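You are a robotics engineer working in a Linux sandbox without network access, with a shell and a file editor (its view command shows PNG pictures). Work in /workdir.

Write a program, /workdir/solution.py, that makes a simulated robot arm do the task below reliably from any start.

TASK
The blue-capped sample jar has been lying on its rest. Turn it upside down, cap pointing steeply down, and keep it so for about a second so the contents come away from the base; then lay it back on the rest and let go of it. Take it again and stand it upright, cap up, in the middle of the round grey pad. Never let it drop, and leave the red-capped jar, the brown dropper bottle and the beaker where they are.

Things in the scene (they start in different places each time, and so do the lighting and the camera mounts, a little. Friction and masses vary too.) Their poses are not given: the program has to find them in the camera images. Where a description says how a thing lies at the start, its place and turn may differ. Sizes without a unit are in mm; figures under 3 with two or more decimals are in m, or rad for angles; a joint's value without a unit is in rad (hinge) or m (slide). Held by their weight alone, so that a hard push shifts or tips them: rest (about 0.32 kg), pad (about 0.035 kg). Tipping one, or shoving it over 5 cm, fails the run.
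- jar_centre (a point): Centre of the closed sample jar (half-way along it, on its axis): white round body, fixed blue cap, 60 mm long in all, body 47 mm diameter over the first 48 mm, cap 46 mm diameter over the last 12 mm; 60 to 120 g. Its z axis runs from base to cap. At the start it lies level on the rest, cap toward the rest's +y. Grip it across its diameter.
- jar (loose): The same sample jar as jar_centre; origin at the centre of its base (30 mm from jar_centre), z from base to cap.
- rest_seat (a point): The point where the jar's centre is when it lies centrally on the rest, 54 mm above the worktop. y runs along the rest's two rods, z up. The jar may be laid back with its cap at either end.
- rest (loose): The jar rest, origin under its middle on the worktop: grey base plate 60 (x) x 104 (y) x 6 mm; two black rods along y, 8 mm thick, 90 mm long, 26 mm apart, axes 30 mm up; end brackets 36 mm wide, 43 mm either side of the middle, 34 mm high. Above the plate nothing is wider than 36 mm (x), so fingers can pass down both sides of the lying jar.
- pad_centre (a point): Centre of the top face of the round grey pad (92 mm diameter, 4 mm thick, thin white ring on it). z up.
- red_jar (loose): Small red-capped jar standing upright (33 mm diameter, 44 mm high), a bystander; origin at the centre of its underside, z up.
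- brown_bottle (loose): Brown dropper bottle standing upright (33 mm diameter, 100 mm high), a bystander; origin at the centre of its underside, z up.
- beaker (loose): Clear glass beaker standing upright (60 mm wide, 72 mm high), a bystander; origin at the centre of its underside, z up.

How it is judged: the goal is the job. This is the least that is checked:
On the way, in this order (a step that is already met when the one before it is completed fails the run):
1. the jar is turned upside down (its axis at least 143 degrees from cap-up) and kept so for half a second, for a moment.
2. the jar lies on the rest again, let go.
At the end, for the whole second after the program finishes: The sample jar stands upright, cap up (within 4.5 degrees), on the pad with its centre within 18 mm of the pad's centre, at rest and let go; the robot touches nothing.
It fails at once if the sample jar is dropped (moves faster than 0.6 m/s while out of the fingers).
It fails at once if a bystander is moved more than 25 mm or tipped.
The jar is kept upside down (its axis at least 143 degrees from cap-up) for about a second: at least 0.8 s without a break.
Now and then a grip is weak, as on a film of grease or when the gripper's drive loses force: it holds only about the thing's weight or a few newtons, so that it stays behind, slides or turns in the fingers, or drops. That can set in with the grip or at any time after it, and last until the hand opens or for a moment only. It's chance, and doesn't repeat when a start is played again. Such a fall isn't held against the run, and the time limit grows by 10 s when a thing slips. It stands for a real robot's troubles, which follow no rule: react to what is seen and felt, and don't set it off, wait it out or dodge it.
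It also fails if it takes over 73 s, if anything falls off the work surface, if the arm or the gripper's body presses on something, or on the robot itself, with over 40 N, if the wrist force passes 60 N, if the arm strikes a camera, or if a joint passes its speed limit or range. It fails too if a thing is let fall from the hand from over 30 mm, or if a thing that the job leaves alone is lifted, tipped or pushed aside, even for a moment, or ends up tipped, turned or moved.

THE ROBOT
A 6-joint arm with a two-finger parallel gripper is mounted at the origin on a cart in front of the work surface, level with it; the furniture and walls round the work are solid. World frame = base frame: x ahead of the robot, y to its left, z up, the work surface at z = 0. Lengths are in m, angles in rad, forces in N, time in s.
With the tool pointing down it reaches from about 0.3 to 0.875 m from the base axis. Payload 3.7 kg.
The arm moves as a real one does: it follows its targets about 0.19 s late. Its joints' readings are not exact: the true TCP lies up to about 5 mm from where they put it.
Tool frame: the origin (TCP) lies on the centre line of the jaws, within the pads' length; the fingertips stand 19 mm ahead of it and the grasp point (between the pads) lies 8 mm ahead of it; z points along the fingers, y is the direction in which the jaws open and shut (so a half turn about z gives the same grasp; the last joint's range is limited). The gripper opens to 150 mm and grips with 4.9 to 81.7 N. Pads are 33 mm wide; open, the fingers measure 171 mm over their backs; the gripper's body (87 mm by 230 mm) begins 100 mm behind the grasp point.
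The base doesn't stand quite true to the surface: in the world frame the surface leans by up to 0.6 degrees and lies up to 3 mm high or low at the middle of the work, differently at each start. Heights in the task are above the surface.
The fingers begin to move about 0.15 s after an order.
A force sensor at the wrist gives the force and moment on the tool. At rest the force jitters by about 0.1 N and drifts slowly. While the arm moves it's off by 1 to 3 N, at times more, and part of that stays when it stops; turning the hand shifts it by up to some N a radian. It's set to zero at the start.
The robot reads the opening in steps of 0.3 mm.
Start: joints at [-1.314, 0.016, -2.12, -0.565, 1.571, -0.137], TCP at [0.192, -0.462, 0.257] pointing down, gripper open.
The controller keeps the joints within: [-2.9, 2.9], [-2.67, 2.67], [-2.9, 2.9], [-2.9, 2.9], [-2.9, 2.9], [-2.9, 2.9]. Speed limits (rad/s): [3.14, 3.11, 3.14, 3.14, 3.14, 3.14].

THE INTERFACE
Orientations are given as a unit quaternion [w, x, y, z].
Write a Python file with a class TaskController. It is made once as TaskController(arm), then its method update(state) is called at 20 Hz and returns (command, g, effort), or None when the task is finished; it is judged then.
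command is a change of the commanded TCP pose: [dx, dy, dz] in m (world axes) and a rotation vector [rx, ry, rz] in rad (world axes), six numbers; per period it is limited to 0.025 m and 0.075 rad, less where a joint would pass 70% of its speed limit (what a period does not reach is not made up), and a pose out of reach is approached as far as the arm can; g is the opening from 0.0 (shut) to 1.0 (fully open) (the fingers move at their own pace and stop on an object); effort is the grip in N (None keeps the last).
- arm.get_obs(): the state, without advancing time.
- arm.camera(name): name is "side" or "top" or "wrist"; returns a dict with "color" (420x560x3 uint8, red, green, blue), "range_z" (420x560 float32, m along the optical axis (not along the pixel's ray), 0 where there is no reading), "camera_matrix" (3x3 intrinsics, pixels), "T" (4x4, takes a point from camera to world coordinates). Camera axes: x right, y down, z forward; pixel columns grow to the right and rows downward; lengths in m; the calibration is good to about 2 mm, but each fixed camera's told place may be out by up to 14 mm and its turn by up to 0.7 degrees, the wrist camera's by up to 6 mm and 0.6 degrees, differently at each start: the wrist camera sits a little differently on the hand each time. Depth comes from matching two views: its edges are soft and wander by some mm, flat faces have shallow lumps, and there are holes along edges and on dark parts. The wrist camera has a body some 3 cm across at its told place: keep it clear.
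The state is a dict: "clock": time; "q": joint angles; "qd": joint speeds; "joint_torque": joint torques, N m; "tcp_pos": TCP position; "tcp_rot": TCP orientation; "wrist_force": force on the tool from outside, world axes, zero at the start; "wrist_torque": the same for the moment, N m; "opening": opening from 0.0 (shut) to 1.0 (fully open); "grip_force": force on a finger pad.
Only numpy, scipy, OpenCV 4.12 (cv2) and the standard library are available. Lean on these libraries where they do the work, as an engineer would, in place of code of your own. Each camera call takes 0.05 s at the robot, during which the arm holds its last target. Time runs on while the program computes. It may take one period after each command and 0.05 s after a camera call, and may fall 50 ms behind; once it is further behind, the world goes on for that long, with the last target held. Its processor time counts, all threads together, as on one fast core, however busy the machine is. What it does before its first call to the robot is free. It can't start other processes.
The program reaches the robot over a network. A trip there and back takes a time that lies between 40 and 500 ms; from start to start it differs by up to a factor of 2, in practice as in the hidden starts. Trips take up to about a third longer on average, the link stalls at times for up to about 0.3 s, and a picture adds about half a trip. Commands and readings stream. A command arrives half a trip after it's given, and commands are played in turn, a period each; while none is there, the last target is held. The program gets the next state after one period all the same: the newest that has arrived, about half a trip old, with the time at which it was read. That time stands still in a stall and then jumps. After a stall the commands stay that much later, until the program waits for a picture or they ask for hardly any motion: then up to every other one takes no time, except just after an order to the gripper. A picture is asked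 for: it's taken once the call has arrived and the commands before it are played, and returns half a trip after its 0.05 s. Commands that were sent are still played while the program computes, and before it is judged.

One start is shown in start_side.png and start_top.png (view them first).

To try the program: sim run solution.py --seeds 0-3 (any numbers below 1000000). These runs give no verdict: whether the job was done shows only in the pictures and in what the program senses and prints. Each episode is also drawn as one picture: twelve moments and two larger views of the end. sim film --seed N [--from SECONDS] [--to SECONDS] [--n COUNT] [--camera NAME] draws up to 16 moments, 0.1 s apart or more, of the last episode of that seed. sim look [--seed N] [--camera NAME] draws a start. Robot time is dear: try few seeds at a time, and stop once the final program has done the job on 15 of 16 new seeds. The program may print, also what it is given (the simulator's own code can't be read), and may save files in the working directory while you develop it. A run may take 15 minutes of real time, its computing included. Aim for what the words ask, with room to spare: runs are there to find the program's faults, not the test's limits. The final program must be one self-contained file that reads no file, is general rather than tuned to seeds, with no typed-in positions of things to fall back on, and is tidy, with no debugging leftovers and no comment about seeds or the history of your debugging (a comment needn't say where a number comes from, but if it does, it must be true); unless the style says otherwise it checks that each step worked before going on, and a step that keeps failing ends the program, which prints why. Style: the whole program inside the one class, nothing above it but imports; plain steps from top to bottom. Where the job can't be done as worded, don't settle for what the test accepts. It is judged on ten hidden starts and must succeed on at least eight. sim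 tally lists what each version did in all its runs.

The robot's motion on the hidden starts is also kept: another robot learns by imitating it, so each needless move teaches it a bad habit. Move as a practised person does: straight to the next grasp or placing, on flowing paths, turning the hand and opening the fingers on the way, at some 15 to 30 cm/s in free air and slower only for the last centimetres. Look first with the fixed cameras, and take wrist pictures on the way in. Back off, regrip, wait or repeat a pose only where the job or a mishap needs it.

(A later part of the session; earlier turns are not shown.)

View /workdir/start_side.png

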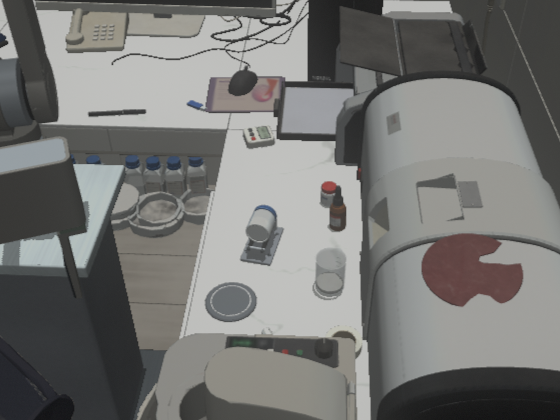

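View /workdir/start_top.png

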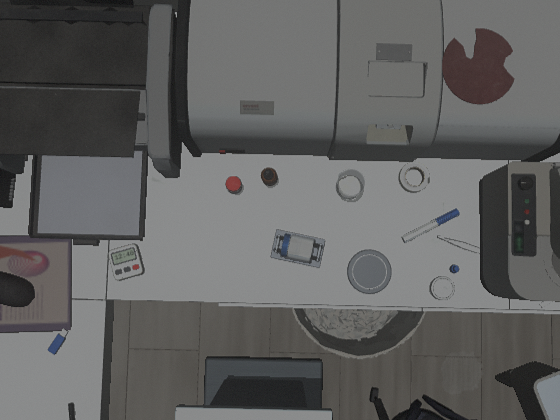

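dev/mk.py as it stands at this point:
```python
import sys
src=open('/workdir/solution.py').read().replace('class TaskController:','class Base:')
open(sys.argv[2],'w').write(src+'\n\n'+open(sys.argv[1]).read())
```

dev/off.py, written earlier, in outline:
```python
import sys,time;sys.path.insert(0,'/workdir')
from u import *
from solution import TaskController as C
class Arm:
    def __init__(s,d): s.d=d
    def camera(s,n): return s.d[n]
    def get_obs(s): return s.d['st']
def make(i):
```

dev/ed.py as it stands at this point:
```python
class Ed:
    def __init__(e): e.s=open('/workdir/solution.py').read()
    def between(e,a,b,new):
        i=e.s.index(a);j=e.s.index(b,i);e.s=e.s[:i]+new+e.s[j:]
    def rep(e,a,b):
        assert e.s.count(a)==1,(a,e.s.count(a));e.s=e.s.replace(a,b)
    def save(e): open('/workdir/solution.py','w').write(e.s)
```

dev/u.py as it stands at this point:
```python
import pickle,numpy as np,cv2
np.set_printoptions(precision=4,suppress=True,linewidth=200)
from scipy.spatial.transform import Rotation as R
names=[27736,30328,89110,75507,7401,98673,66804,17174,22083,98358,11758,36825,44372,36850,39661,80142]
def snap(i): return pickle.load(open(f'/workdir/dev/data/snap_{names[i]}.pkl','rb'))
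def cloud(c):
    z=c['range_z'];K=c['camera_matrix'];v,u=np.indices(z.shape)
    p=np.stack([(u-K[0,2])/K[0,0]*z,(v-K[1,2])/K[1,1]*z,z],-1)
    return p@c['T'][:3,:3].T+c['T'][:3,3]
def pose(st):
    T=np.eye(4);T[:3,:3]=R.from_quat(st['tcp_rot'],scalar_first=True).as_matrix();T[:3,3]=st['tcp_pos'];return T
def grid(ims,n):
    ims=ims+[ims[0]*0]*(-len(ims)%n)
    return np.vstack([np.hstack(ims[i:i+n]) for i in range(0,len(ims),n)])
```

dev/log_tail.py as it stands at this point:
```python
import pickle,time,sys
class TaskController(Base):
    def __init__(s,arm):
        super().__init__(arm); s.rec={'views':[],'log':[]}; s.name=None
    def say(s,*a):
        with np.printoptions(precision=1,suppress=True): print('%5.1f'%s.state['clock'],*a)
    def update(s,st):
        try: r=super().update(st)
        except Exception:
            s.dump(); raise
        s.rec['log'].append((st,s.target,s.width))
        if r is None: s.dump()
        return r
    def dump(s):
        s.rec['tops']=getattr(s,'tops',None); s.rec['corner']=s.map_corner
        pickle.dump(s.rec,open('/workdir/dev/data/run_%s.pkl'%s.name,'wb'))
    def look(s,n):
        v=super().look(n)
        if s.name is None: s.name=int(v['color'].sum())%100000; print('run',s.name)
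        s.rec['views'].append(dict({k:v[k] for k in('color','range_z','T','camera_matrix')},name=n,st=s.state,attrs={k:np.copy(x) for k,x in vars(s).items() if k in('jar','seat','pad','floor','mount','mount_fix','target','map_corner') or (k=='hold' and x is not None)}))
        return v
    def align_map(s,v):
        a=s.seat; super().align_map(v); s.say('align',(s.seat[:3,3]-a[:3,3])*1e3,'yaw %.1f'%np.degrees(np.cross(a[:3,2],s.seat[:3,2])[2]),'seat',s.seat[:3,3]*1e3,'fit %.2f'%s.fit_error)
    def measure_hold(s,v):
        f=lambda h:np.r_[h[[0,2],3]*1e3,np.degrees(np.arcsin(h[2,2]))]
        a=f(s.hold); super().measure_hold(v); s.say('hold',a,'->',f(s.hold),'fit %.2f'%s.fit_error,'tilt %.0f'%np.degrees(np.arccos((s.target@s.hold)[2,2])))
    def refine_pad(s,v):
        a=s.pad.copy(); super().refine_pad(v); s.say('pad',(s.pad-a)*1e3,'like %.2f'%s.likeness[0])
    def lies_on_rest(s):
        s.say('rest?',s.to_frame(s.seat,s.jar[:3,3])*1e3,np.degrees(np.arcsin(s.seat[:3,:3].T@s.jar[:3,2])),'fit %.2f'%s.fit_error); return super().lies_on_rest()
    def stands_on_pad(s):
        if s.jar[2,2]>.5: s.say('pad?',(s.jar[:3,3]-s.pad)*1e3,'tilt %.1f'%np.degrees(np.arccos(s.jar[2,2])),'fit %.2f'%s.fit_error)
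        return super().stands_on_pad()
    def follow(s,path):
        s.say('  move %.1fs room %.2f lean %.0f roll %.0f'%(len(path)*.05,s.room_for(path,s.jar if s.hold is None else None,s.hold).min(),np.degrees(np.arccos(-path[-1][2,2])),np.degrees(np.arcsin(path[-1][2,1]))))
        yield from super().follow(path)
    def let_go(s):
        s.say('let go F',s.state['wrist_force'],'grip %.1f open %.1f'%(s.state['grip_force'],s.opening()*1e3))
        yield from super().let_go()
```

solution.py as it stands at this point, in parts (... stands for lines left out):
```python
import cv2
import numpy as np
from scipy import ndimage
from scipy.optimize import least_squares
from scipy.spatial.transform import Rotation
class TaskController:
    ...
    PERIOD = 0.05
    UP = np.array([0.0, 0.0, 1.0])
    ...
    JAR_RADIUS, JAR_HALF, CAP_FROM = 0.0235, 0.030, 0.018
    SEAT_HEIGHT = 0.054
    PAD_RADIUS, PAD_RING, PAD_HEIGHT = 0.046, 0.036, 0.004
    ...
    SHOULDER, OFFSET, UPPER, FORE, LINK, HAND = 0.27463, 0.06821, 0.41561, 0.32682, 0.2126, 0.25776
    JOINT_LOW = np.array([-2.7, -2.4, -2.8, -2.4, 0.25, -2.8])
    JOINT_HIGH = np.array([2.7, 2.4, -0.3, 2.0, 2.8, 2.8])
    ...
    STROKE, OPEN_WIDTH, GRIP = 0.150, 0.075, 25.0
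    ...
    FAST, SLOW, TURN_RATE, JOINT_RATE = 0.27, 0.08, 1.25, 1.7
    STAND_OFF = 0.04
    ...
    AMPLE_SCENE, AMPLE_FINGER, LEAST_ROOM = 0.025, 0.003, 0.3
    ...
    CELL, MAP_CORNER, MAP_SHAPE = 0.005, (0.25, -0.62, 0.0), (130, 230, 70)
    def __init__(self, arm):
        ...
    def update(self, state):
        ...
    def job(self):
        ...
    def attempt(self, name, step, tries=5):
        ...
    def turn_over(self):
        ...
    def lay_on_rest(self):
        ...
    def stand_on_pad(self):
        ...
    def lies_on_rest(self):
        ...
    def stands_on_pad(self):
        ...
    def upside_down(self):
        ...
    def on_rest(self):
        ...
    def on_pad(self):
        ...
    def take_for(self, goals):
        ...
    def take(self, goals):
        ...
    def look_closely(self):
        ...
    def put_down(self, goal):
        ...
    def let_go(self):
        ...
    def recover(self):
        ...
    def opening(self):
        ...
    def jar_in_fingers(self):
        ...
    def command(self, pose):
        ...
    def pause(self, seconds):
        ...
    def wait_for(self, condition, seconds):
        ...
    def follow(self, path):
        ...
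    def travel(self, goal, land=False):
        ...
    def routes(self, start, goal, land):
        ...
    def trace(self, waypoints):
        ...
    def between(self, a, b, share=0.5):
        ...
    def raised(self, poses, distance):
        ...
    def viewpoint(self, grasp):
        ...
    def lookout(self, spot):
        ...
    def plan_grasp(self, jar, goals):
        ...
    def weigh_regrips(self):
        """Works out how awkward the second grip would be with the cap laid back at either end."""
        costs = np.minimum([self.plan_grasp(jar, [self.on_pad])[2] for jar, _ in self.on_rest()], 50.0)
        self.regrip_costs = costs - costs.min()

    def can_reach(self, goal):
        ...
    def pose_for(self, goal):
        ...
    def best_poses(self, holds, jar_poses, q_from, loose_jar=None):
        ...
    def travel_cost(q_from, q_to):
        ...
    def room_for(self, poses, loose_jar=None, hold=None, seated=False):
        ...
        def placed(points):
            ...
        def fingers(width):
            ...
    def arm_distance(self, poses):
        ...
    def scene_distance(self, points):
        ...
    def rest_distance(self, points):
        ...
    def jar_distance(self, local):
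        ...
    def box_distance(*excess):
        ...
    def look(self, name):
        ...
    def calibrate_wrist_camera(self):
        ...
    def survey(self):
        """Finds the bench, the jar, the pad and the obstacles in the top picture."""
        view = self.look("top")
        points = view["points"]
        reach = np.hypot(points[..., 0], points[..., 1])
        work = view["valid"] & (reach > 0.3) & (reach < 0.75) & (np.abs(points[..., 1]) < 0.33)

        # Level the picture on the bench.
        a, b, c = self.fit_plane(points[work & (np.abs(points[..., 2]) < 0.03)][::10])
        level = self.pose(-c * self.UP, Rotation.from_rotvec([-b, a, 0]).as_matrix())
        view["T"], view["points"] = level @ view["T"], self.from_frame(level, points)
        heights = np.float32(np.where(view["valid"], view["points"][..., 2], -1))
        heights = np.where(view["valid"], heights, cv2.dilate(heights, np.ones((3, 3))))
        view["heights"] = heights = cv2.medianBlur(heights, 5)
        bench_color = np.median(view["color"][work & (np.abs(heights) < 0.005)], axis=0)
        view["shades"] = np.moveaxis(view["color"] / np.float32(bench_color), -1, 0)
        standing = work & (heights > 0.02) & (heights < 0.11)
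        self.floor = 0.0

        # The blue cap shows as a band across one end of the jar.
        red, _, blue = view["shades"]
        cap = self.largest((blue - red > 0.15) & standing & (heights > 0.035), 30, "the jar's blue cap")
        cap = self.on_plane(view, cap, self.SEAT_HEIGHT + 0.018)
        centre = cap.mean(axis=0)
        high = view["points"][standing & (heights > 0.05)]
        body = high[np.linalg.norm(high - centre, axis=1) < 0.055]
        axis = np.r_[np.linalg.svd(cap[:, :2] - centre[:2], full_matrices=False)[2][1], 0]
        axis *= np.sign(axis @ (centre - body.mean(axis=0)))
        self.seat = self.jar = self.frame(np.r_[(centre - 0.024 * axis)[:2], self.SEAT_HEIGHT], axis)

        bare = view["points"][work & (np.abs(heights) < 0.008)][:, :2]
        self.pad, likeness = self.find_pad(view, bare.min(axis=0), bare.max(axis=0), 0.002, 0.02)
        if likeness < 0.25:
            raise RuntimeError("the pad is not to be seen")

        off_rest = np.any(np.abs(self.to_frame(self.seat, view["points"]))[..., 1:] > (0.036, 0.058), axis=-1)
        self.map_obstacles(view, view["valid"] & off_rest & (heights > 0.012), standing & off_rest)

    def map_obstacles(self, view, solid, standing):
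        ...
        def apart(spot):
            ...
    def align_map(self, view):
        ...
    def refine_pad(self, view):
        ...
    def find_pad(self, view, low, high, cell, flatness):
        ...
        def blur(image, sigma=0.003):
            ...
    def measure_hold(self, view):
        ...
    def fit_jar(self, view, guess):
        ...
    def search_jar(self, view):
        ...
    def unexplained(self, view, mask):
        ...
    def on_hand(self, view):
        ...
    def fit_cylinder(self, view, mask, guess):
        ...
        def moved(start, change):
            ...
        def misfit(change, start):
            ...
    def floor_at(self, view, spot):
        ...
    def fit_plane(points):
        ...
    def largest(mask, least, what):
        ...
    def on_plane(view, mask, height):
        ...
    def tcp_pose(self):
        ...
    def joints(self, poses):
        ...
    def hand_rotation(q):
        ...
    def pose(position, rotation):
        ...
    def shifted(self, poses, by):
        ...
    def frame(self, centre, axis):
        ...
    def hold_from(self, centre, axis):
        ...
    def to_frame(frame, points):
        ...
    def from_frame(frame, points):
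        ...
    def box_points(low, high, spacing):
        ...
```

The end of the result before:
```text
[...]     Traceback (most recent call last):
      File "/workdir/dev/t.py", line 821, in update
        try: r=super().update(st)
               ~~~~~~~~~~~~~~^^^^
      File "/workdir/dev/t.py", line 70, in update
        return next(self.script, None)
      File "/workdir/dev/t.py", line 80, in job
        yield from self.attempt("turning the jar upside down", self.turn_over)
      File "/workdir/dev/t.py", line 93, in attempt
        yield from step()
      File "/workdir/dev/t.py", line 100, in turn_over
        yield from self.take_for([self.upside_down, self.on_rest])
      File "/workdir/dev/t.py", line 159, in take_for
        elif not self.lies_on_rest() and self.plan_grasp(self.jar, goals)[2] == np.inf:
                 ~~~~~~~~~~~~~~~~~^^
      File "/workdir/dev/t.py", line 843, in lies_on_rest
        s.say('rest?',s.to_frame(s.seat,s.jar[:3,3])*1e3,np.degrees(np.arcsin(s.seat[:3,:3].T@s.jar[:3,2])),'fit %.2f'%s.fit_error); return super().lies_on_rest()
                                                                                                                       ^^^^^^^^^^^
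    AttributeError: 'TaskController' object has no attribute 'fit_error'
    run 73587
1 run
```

```bash
cd /workdir; sed -i "s/s.name=None$/s.name=None; s.fit_error=0/; s/np.degrees(np.arcsin(s.seat\[:3,:3\].T@s.jar\[:3,2\]))/np.degrees(s.seat[:3,:2].T@s.jar[:3,2])/" dev/log_tail.py; python3 dev/mk.py dev/log_tail.py dev/t.py; sim run dev/t.py --seeds 3
```

```text
seed 3: ran (3.77 s, 1.2 s of it while the program computed)
  peaks (forces smoothed over 0.04 s; joint_speed as a share of its limit): {'wrist_N': 0.02, 'joint_speed': 0.0}
  printed:
    run 73587
      0.4 rest? [0. 0. 0.] [0. 0.] fit 0.00
    Mishap at 0.4 s while turning the jar upside down: there is no clear path.
      0.4 let go F [-0.   0.1  0. ] grip 0.0 open 149.9
      1.0 rest? [-0.2 -6.2 14.7] [ 1.9 -1. ] fit 0.45
    Mishap at 1.0 s while turning the jar upside down: there is no clear path.
      1.0 let go F [ 0.  -0.  -0.1] grip 0.0 open 149.9
      1.4 rest? [-0.4 -6.3 14.9] [ 0.7 -0.8] fit 0.45
    Mishap at 1.4 s while turning the jar upside down: there is no clear path.
      1.4 let go F [ 0.1 -0.  -0.2] grip 0.0 open 149.9
      1.8 rest? [-0.4 -5.7 14.8] [ 1.1 -0.3] fit 0.66
    Mishap at 1.8 s while turning the jar upside down: there is no clear path.
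      1.8 let go F [-0.   0.  -0.1] grip 0.0 open 149.9
      2.2 rest? [-0.3 -6.1 14.7] [ 1.9 -0.7] fit 0.38
    Mishap at 2.2 s while turning the jar upside down: there is no clear path.
    Stopped: turning the jar upside down keeps failing.
1 run
```

```bash
cd /workdir; cat > dev/dry.py <<'E'
from off import *
import sys,glob
class D(C):
    def look(s,n): return super().look(n) if not hasattr(s,'distances') else None
    def align_map(s,v): s.aligned=True
    def measure_hold(s,v): pass
    def refine_pad(s,v): pass
    def fit_jar(s,v,g): return g
    def routes(s,*a):
        for s.k,r in enumerate(super().routes(*a)): yield r
    def follow(s,path):
        r=s.room_for(path,s.jar if s.hold is None else None,s.hold)
        s.out.append('%.1fs/%d r%.2f l%.0f'%(len(path)*.05,s.k,r.min(),np.degrees(np.arccos(-path[-1][2,2]))));s.paths.append(path)
        yield from super().follow(path)
    def attempt(s,n,step): yield from step()
def dry(d):
    c=D(Arm(d));c.out=[];c.paths=[];st=d['st'];t=time.process_time();n=0
    while (r:=c.update(st)) is not None:
        n+=1;st['opening']=max(r[1],.047/.15);st['grip_force']=25*(r[1]==0);st['clock']+=.05
    return c,n*.05,time.process_time()-t
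if __name__=='__main__':
  for i in (map(int,sys.argv[1:]) if sys.argv[1:] else range(len(names))):
    c,T,t=dry(snap(i));print(i,'%.1f cpu %.1f'%(T,t),' | '.join(c.out))
E
export OMP_NUM_THREADS=1 OPENBLAS_NUM_THREADS=1; cd dev; python3 -c "
from off import *
c=make(3);p=c.target[None];print(c.room_for(p),c.arm_distance(p))
cv2.imwrite('/workdir/m.png',cv2.resize(cv2.applyColorMap(np.clip(c.tops/.4*255,0,255).astype('uint8'),cv2.COLORMAP_TURBO),None,fx=4,fy=4,interpolation=0)[::-1,::-1])"; python3 dry.py
```

View /workdir/m.png

```text
[-1.5299] [-0.0382]
Stopped: there is no clear path.
0 0.0 cpu 0.9 
Stopped: there is no clear path.
1 0.0 cpu 0.8 
Stopped: there is no clear path.
2 0.0 cpu 0.5 
Stopped: there is no clear path.
3 0.0 cpu 0.4 
Stopped: there is no clear path.
4 0.0 cpu 0.7 
Stopped: there is no clear path.
5 0.0 cpu 0.7 
Stopped: there is no clear path.
6 0.0 cpu 0.7 
Stopped: there is no clear path.
7 0.0 cpu 0.7 
Stopped: there is no clear path.
8 0.0 cpu 0.8 
Stopped: there is no clear path.
9 0.0 cpu 0.6 
Stopped: there is no clear path.
10 0.0 cpu 0.6 
Stopped: there is no clear path.
11 0.0 cpu 0.8 
Stopped: there is no clear path.
12 0.0 cpu 0.7 
Stopped: there is no clear path.
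13 0.0 cpu 0.5 
Stopped: there is no clear path.
14 0.0 cpu 0.7 
Stopped: there is no clear path.
15 0.0 cpu 0.8
```

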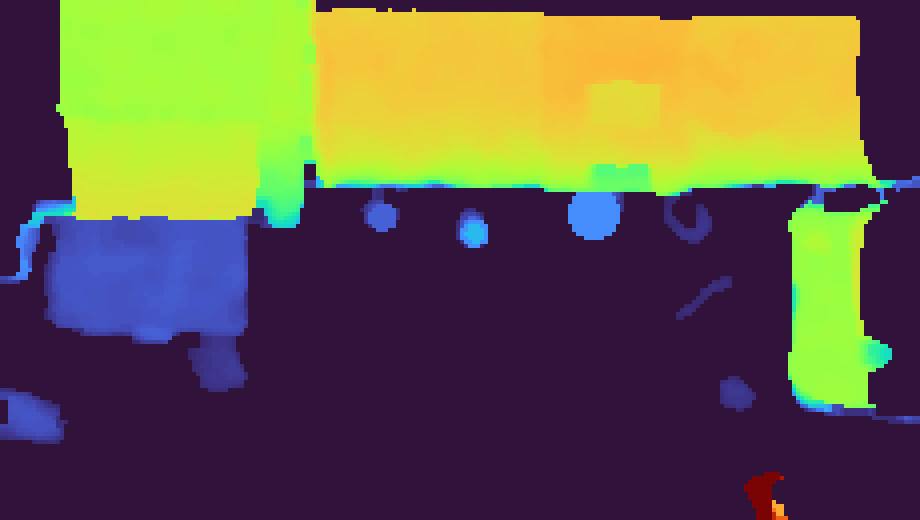

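```bash
cd /workdir; cat > dev/p3.py <<'E'
from ed import *
e=Ed()
e.rep('''        self.map_obstacles(view, view["valid"] & off_rest & (heights > 0.012), standing & off_rest)''',
'''        off_hand = np.linalg.norm(view["points"][..., :2] - self.target[:2, 3], axis=-1) > 0.155
        self.map_obstacles(view, view["valid"] & off_rest & off_hand & (heights > 0.012), standing & off_rest)''')
e.rep("        self.regrip_costs = costs - costs.min()\n","        self.regrip_costs = costs - costs.min() + (0.0, 2.0)    # swapping ends takes an extra half turn\n")
e.save()
E
python3 dev/p3.py; export OMP_NUM_THREADS=1 OPENBLAS_NUM_THREADS=1; python3 dev/dry.py | grep -v Done;  python3 dev/mk.py dev/log_tail.py dev/t.py; sim run dev/t.py --seeds 3
```

```text
0 14.7 cpu 0.9 2.1s/0 r2.08 l35 | 1.1s/0 r1.19 l35 | 1.8s/0 r1.19 l45 | 1.6s/0 r2.08 l35 | 0.8s/0 r1.19 l35 | 2.5s/1 r1.13 l60 | 2.0s/0 r1.04 l30 | 0.8s/0 r0.84 l30 | 0.9s/0 r0.85 l30
1 13.9 cpu 0.9 2.1s/0 r2.08 l27 | 1.1s/0 r1.06 l27 | 2.0s/1 r1.07 l70 | 1.8s/1 r1.10 l27 | 0.8s/0 r1.06 l27 | 1.3s/0 r1.00 l40 | 2.0s/10 r0.79 l50 | 0.8s/0 r0.95 l50 | 0.9s/0 r0.96 l50
2 14.7 cpu 0.7 2.8s/0 r2.03 l35 | 1.1s/0 r2.01 l35 | 1.9s/4 r0.96 l46 | 1.6s/4 r1.10 l35 | 0.9s/0 r2.01 l35 | 1.4s/0 r0.72 l31 | 2.2s/0 r0.85 l60 | 0.9s/0 r0.96 l60 | 0.9s/0 r0.97 l60
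3 13.8 cpu 0.7 1.9s/0 r1.73 l35 | 1.1s/0 r1.30 l35 | 1.9s/1 r1.05 l46 | 1.7s/1 r1.05 l35 | 0.8s/0 r1.30 l35 | 1.6s/0 r0.86 l40 | 2.0s/0 r1.04 l50 | 0.9s/0 r1.22 l50 | 0.9s/0 r1.22 l50
4 16.9 cpu 0.9 2.5s/0 r1.99 l40 | 1.1s/0 r2.08 l40 | 1.9s/0 r2.08 l40 | 1.6s/0 r2.08 l40 | 0.9s/0 r2.08 l40 | 3.6s/2 r1.55 l55 | 2.8s/0 r0.79 l35 | 0.8s/0 r0.72 l35 | 0.9s/0 r0.72 l35
5 13.4 cpu 0.9 1.6s/0 r2.08 l25 | 1.1s/0 r1.15 l25 | 1.9s/0 r1.15 l56 | 1.6s/0 r1.90 l25 | 0.8s/0 r1.26 l25 | 1.6s/0 r1.26 l45 | 2.1s/0 r1.93 l45 | 0.9s/0 r1.24 l45 | 0.9s/0 r1.24 l45
6 14.2 cpu 0.8 2.2s/0 r2.08 l46 | 1.0s/0 r0.86 l51 | 1.8s/0 r0.87 l30 | 1.6s/0 r1.91 l51 | 0.8s/0 r0.86 l51 | 1.9s/0 r0.87 l40 | 2.1s/0 r0.94 l50 | 0.9s/0 r1.61 l50 | 0.9s/0 r1.62 l50
7 13.7 cpu 0.8 2.0s/0 r1.76 l30 | 1.1s/0 r0.91 l30 | 1.8s/0 r0.92 l50 | 1.6s/0 r1.25 l30 | 0.8s/0 r0.91 l30 | 1.6s/0 r0.88 l50 | 2.0s/0 r0.99 l40 | 0.8s/0 r1.02 l40 | 0.9s/0 r1.03 l40
8 15.8 cpu 1.0 2.9s/0 r2.08 l30 | 1.1s/0 r0.96 l30 | 1.9s/4 r0.96 l50 | 1.6s/4 r1.26 l30 | 0.8s/0 r0.96 l30 | 2.3s/8 r0.91 l55 | 2.5s/5 r0.75 l35 | 0.8s/0 r0.91 l35 | 0.9s/0 r0.91 l35
9 14.2 cpu 0.6 2.3s/0 r2.08 l35 | 1.1s/0 r1.24 l35 | 1.9s/0 r1.24 l46 | 1.6s/0 r1.31 l35 | 0.8s/0 r1.24 l35 | 1.7s/0 r1.23 l45 | 2.1s/0 r2.08 l45 | 0.8s/0 r1.34 l45 | 0.9s/0 r1.34 l45
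10 14.6 cpu 0.9 2.4s/0 r2.03 l30 | 1.1s/0 r0.91 l30 | 1.9s/4 r0.91 l50 | 1.6s/4 r0.99 l30 | 0.8s/0 r0.91 l30 | 1.9s/1 r0.79 l31 | 2.1s/0 r0.90 l60 | 0.9s/0 r0.96 l60 | 0.9s/0 r0.97 l60
11 15.0 cpu 1.0 2.4s/0 r2.08 l46 | 1.0s/0 r0.69 l45 | 1.9s/1 r0.62 l36 | 1.6s/1 r0.95 l46 | 0.8s/0 r0.72 l46 | 2.1s/2 r0.64 l31 | 2.1s/0 r0.64 l60 | 1.0s/0 r0.96 l60 | 0.9s/0 r0.97 l60
12 13.2 cpu 0.9 1.6s/0 r2.08 l20 | 1.1s/0 r1.03 l21 | 1.8s/0 r1.04 l60 | 1.6s/0 r1.83 l20 | 0.8s/0 r1.13 l20 | 1.5s/0 r1.14 l45 | 2.1s/0 r0.94 l45 | 0.8s/0 r0.99 l45 | 0.9s/0 r0.99 l45
13 13.8 cpu 0.5 2.1s/0 r2.08 l35 | 1.1s/0 r1.17 l35 | 1.8s/0 r1.17 l45 | 1.6s/0 r2.08 l35 | 0.8s/0 r1.04 l35 | 1.6s/0 r1.05 l45 | 2.0s/0 r1.30 l45 | 0.8s/0 r1.05 l45 | 0.9s/0 r1.05 l45
14 15.4 cpu 0.9 2.3s/0 r2.08 l27 | 1.1s/0 r1.13 l27 | 1.9s/0 r0.84 l70 | 1.7s/1 r1.01 l27 | 0.8s/0 r1.13 l27 | 1.3s/0 r1.06 l41 | 3.5s/5 r0.92 l50 | 0.8s/0 r1.15 l50 | 0.9s/0 r1.15 l50
15 15.6 cpu 1.0 2.5s/0 r1.79 l45 | 1.1s/0 r0.50 l45 | 2.1s/3 r0.50 l37 | 1.9s/3 r0.52 l45 | 0.8s/0 r0.50 l45 | 2.2s/8 r0.50 l33 | 2.1s/0 r0.57 l60 | 1.0s/0 r1.08 l60 | 0.9s/0 r1.09 l60
seed 3: ran (19.43 s, 0.38 s of it while the program computed)
  peaks (forces smoothed over 0.04 s; joint_speed as a share of its limit): {'wrist_N': 2.48, 'joint_speed': 0.57}
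  printed:
    run 73587
      0.4 rest? [0. 0. 0.] [0. 0.] fit 0.00
      0.4   move 1.9s room 1.60 lean 35 roll -0
      2.7 align [ 3.8 15.5 -2.5] yaw -0.3 seat [ 497.6 -198.5   51.5] fit 0.19
      2.7   move 1.1s room 1.12 lean 35 roll -0
      4.4   move 1.9s room 0.97 lean 46 roll 4
      6.7 hold [ 0.  7. 35.] -> [ 1.7  8.7 36.5] fit 0.18 tilt 171
      7.2   move 1.7s room 0.95 lean 37 roll -0
      9.1 hold [ 1.7  8.7 36.5] -> [ 1.6  8.7 36.3] fit 0.17 tilt 90
      9.1   move 0.8s room 1.11 lean 36 roll -0
     10.1 let go F [-0.   0.1 -1.6] grip 25.0 open 46.2
     10.8 rest? [ 0.4 -0.5 -0.3] [ 1.  -0.8] fit 0.18
     10.8 rest? [ 0.4 -0.5 -0.3] [ 1.  -0.8] fit 0.18
     10.8   move 1.7s room 0.84 lean 41 roll 0
     13.1   move 2.0s room 1.19 lean 50 roll -0
     15.5 hold [  3.1   9.6 -40. ] -> [  0.   12.  -38.8] fit 0.16 tilt 1
     15.5 pad [-2.  -1.   1.1] like 0.31
     15.5   move 0.9s room 1.55 lean 51 roll -0
     16.5 let go F [-0.1 -0.8 -1.2] grip 25.0 open 45.8
     16.9   move 0.9s room 1.56 lean 51 roll -0
     18.1 pad? [ 0.4  0.4 30.3] tilt 0.9 fit 0.16
    Done: the jar stands on the pad.
seed 3 drawn, picture: /workdir/pics/film_21_3.png
1 run
```

View /workdir/pics/film_21_3.png

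```bash
cd /workdir; cat > dev/v.py <<'E'
from u import *
import sys
r=pickle.load(open(f'/workdir/dev/data/run_{sys.argv[1]}.pkl','rb'))
ims=[]
for v in r['views'][2:]:
    im=v['color'][...,::-1].copy();cv2.putText(im,'%.1f'%v['st']['clock'],(5,410),0,.8,(0,255,255),2);ims.append(im)
cv2.imwrite('/workdir/m.png',grid(ims,3 if len(ims)<10 else 4))
if len(sys.argv)>2:
  for st,T,w in r['log']:
    if float(sys.argv[2])<=st['clock']<=float(sys.argv[3]): print('%.2f'%st['clock'],np.round((st['tcp_pos']-T[:3,3])*1e3,1),'z %.1f'%(st['tcp_pos'][2]*1e3),np.round(st['wrist_force'],1),'w',w,'open %.1f grip %.1f'%(st['opening']*150,st['grip_force']))
E
python3 dev/v.py 73587 3.4 4.8; python3 dev/v.py 73587 9.7 11;python3 dev/v.py 73587 16.1 17.2
```

View /workdir/m.png

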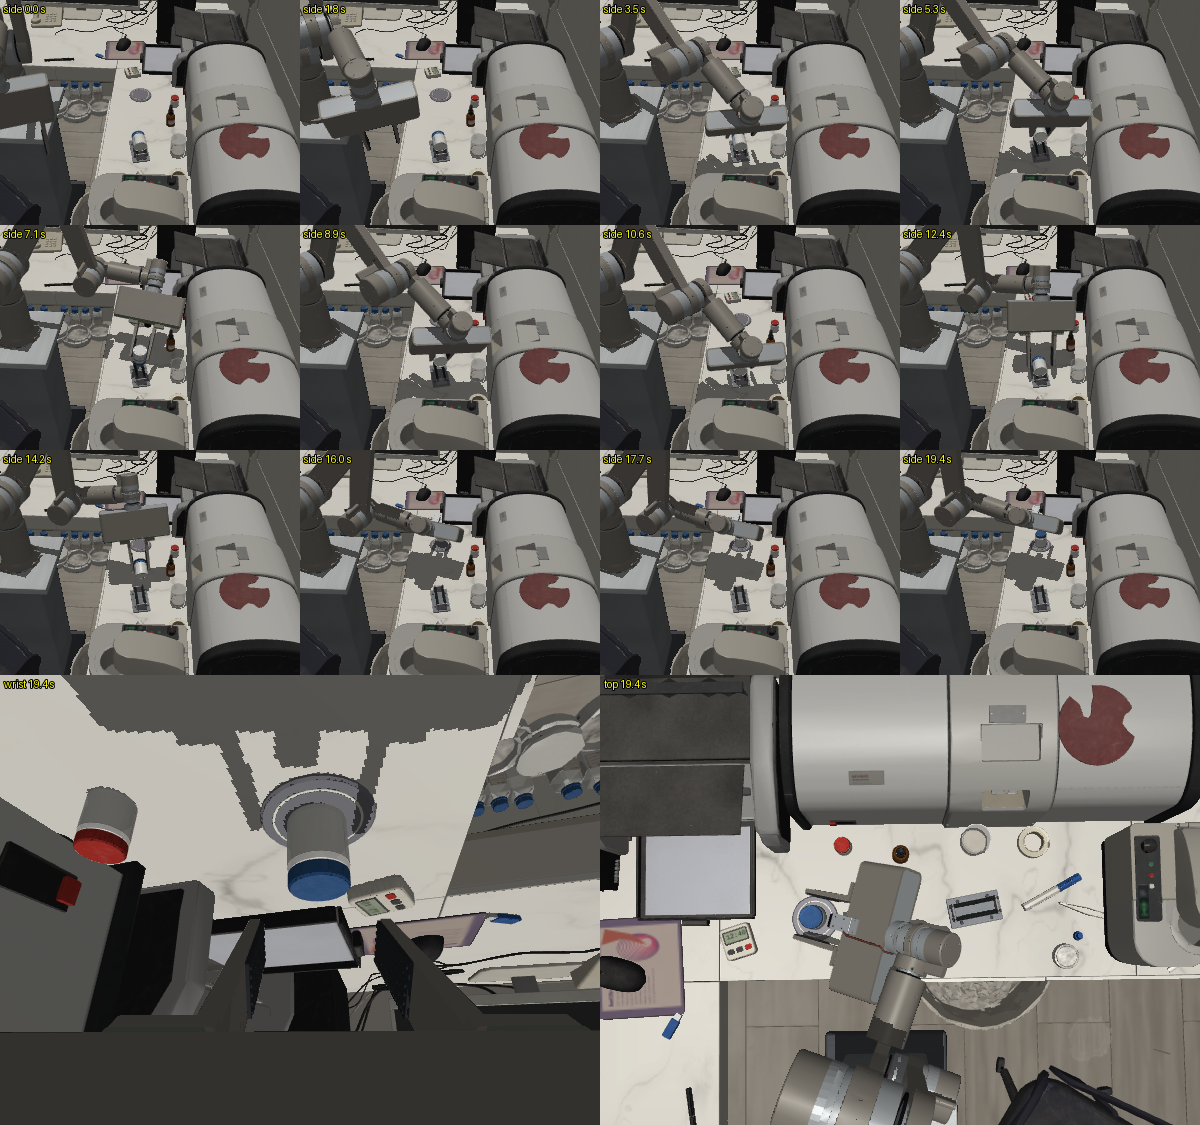

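```text
3.44 [  1.7 -25.3  56.5] z 128.9 [-1.1 -0.5  0.8] w 0.075 open 75.0 grip 0.0
3.49 [  1.4 -20.4  51.4] z 119.8 [-0.1 -0.7  0.6] w 0.075 open 75.0 grip 0.0
3.55 [  0.8 -14.5  44.1] z 109.0 [-0.8  1.3  0. ] w 0.075 open 75.0 grip 0.0
3.60 [  0.3 -10.1  38.2] z 100.2 [-0.6  0.2 -0.1] w 0.075 open 75.0 grip 0.0
3.66 [-0.2 -6.  31.4] z 91.1 [ 0.2 -0.2 -0.4] w 0.075 open 75.0 grip 0.0
3.70 [-0.4 -3.9 27.2] z 85.6 [ 0.4  0.2 -0.6] w 0.075 open 75.0 grip 0.0
3.74 [-0.5 -2.5 23.1] z 80.7 [0.3 0.3 0.4] w 0.075 open 75.0 grip 0.0
3.78 [-0.5 -1.5 19.1] z 76.5 [ 0.5 -0.2  0.1] w 0.075 open 75.0 grip 0.0
3.86 [-0.4 -0.8 12.8] z 70.1 [-0.4  0.4 -0.9] w 0.075 open 75.0 grip 0.0
3.90 [-0.2 -0.7 10. ] z 67.2 [ 0.2 -0.2 -0.1] w 0.0 open 75.0 grip 0.0
3.93 [-0.1 -0.7  8. ] z 65.3 [0.4 0.2 0.1] w 0.0 open 75.0 grip 0.0
3.99 [-0.  -0.7  5.3] z 62.6 [ 0.3 -0.4 -0.3] w 0.0 open 75.0 grip 0.0
4.06 [ 0.  -0.7  3.3] z 60.5 [ 0.1 -0.7 -0. ] w 0.0 open 75.0 grip 0.0
4.11 [ 0.1 -0.7  2.4] z 59.6 [-0.1 -0.3  0.1] w 0.0 open 75.0 grip 0.0
4.16 [ 0.2 -0.7  1.9] z 59.1 [ 0.1 -0.4 -0.1] w 0.0 open 75.0 grip 0.0
4.21 [ 0.2 -0.8  1.6] z 58.9 [ 0.1 -0.2  0. ] w 0.0 open 74.3 grip 0.0
4.24 [ 0.3 -0.8  1.5] z 58.7 [ 0.1 -0.2 -0. ] w 0.0 open 71.1 grip 0.0
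4.31 [ 0.3 -0.8  1.3] z 58.6 [-0.  -0.4  0.1] w 0.0 open 61.4 grip 0.0
4.36 [ 0.3 -0.7  1.2] z 58.5 [-0.1 -0.5  0.1] w 0.0 open 53.1 grip 0.0
4.41 [ 0.3 -0.7  1. ] z 58.4 [ 1.6 -0.   0.8] w 0.0 open 46.2 grip 25.0
4.44 [ 0.4 -0.6  0.4] z 58.4 [-0.7 -0.7  1.5] w 0.0 open 46.2 grip 25.0
4.50 [ 0.4 -0.6 -1.3] z 58.4 [-1.  -0.6  2.1] w 0.0 open 46.2 grip 25.0
4.56 [ 0.4 -0.6 -4.3] z 58.4 [-1.  -0.6  2.5] w 0.0 open 46.2 grip 25.0
4.60 [ 0.3 -0.6 -8.8] z 58.3 [-0.5 -0.5  0.7] w 0.0 open 46.2 grip 14.0
4.64 [  0.3  -0.6 -14.7] z 58.2 [-0.5 -0.1  0.3] w 0.0 open 46.5 grip 4.7
4.70 [  0.2  -0.6 -21.3] z 58.2 [-0.3 -0.1  0.5] w 0.0 open 46.5 grip 3.7
4.76 [  0.2  -0.6 -27.8] z 58.2 [ 0.2 -0.3 -0.2] w 0.0 open 46.5 grip 3.7
4.80 [ -0.2  -0.4 -33.5] z 58.4 [ 0.4 -0.3 -1. ] w 0.0 open 46.5 grip 3.7
9.71 [ 0.4 -0.4 27.5] z 89.8 [-0.3 -0.6 -0.5] w 0.0 open 46.2 grip 25.0
9.74 [ 0.4 -0.3 26.4] z 87.1 [ 0.5 -0.8 -0.2] w 0.0 open 46.2 grip 25.0
9.82 [ 0.1 -0.2 20.7] z 80.7 [ 0.4 -0.2 -0.9] w 0.0 open 46.2 grip 25.0
9.87 [-0.1 -0.1 16.8] z 76.4 [-0.  -0.1 -1. ] w 0.0 open 46.2 grip 25.0
9.92 [-0.2 -0.1 13. ] z 72.5 [ 0.1 -0.3 -0.9] w 0.0 open 46.2 grip 25.0
9.96 [-0.2 -0.1 10.1] z 69.6 [ 0.  -0.6 -1.5] w 0.0 open 46.2 grip 25.0
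10.02 [-0.3 -0.1  6.8] z 66.3 [-0.1  0.2 -1.7] w 0.0 open 46.2 grip 25.0
10.06 [-0.2 -0.1  4.9] z 64.4 [-0.   0.3 -1.5] w 0.0 open 46.2 grip 25.0
10.11 [-0.2 -0.2  3.3] z 62.8 [-0.   0.1 -1.6] w 0.075 open 46.2 grip 25.0
10.17 [-0.1 -0.3  2.2] z 61.7 [ 0.1 -0.2 -1.2] w 0.075 open 46.2 grip 25.0
10.20 [ 0.  -0.4  1.8] z 61.3 [-0.1 -0.4 -1. ] w 0.075 open 46.2 grip 25.0
10.27 [ 0.2 -0.5  1.4] z 60.9 [ 0.1 -0.7 -1. ] w 0.075 open 46.2 grip 25.0
10.31 [ 0.2 -0.6  1.3] z 60.9 [-0.2 -0.7 -1.1] w 0.075 open 46.2 grip 25.0
10.37 [ 0.3 -0.6  1.3] z 60.8 [-0.3 -0.4 -1.2] w 0.075 open 46.2 grip 25.0
10.41 [ 0.3 -0.6  1.2] z 60.7 [-0.3 -0.6 -0.5] w 0.075 open 46.8 grip 0.1
10.45 [ 0.3 -0.7  1.2] z 60.7 [-0.2 -0.5 -0.2] w 0.075 open 51.0 grip 0.0
10.52 [ 0.4 -0.7  1.2] z 60.7 [-0.2 -0.6 -0.1] w 0.075 open 61.1 grip 0.0
10.56 [ 0.4 -0.7  1.1] z 60.6 [-0.1 -0.3 -0.1] w 0.075 open 68.0 grip 0.0
10.88 [ 0.1 -0.6  0.5] z 60.3 [-0.1 -0.5 -0.2] w 0.075 open 75.0 grip 0.0
10.93 [ 0.  -0.7 -0.2] z 60.3 [-0.2 -0.4 -0.2] w 0.075 open 75.0 grip 0.0
10.96 [-0.1 -1.  -1.4] z 60.3 [-0.2 -0.4 -0.1] w 0.075 open 75.0 grip 0.0
16.12 [ 0.1  0.3 20.8] z 61.4 [-0.8 -0.6 -1.7] w 0.0 open 45.8 grip 25.0
16.18 [-0.4 -0.  16.2] z 56.5 [ 0.4 -1.3 -1.6] w 0.0 open 45.8 grip 25.0
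16.23 [-0.7 -0.2 12.4] z 52.5 [ 0.7 -1.1 -0.5] w 0.0 open 45.8 grip 25.0
16.26 [-0.8 -0.2 10. ] z 50.2 [ 0.2 -0.6 -0.4] w 0.0 open 45.8 grip 25.0
16.32 [-0.8 -0.3  6.1] z 46.3 [ 0.2 -1.  -1.4] w 0.0 open 45.8 grip 25.0
16.38 [-0.7 -0.3  4. ] z 44.2 [-0.  -1.2 -1.1] w 0.0 open 45.8 grip 25.0
16.41 [-0.6 -0.3  3. ] z 43.2 [-0.6 -1.  -1.2] w 0.0 open 45.8 grip 25.0
16.47 [-0.4 -0.4  1.9] z 42.1 [-0.1 -0.8 -1.2] w 0.075 open 45.8 grip 25.0
16.52 [-0.2 -0.4  1.5] z 41.6 [-0.1 -0.9 -1.2] w 0.075 open 45.8 grip 25.0
16.57 [-0.  -0.5  1.3] z 41.5 [ 0.  -0.7 -1. ] w 0.075 open 45.8 grip 25.0
16.61 [ 0.1 -0.5  1.3] z 41.5 [ 0.  -0.5 -1. ] w 0.075 open 45.8 grip 25.0
16.68 [ 0.2 -0.6  1.3] z 41.4 [-0.2 -0.8 -1.1] w 0.075 open 45.8 grip 25.0
16.72 [ 0.3 -0.6  1.3] z 41.4 [-0.  -0.8 -1. ] w 0.075 open 45.8 grip 25.0
16.77 [ 0.3 -0.6  1.2] z 41.4 [-0.3 -0.9 -0.8] w 0.075 open 46.5 grip 0.1
16.82 [ 0.4 -0.5  1.3] z 41.5 [-0.1 -0.7 -0.2] w 0.075 open 53.1 grip 0.0
16.88 [ 0.4 -0.5  1.3] z 41.4 [-0.2 -0.6 -0.4] w 0.075 open 60.7 grip 0.0
16.93 [ 0.3 -0.5  1. ] z 41.3 [-0.2 -0.4 -0.2] w 0.075 open 69.1 grip 0.0
16.95 [ 0.3 -0.5  0.3] z 41.3 [-0.3 -0.5 -0. ] w 0.075 open 71.5 grip 0.0
17.02 [ 0.3 -0.5 -1.4] z 41.2 [ 0.  -0.7 -0.2] w 0.075 open 74.3 grip 0.0
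17.07 [ 0.3 -0.5 -4.4] z 41.2 [-0.1 -0.6 -0. ] w 0.075 open 74.6 grip 0.0
17.12 [ 0.2 -0.5 -8.9] z 41.1 [ 0.  -0.7 -0.2] w 0.075 open 75.0 grip 0.0
17.16 [  0.2  -0.5 -14.8] z 41.1 [-0.  -0.6 -0.1] w 0.075 open 75.0 grip 0.0
```

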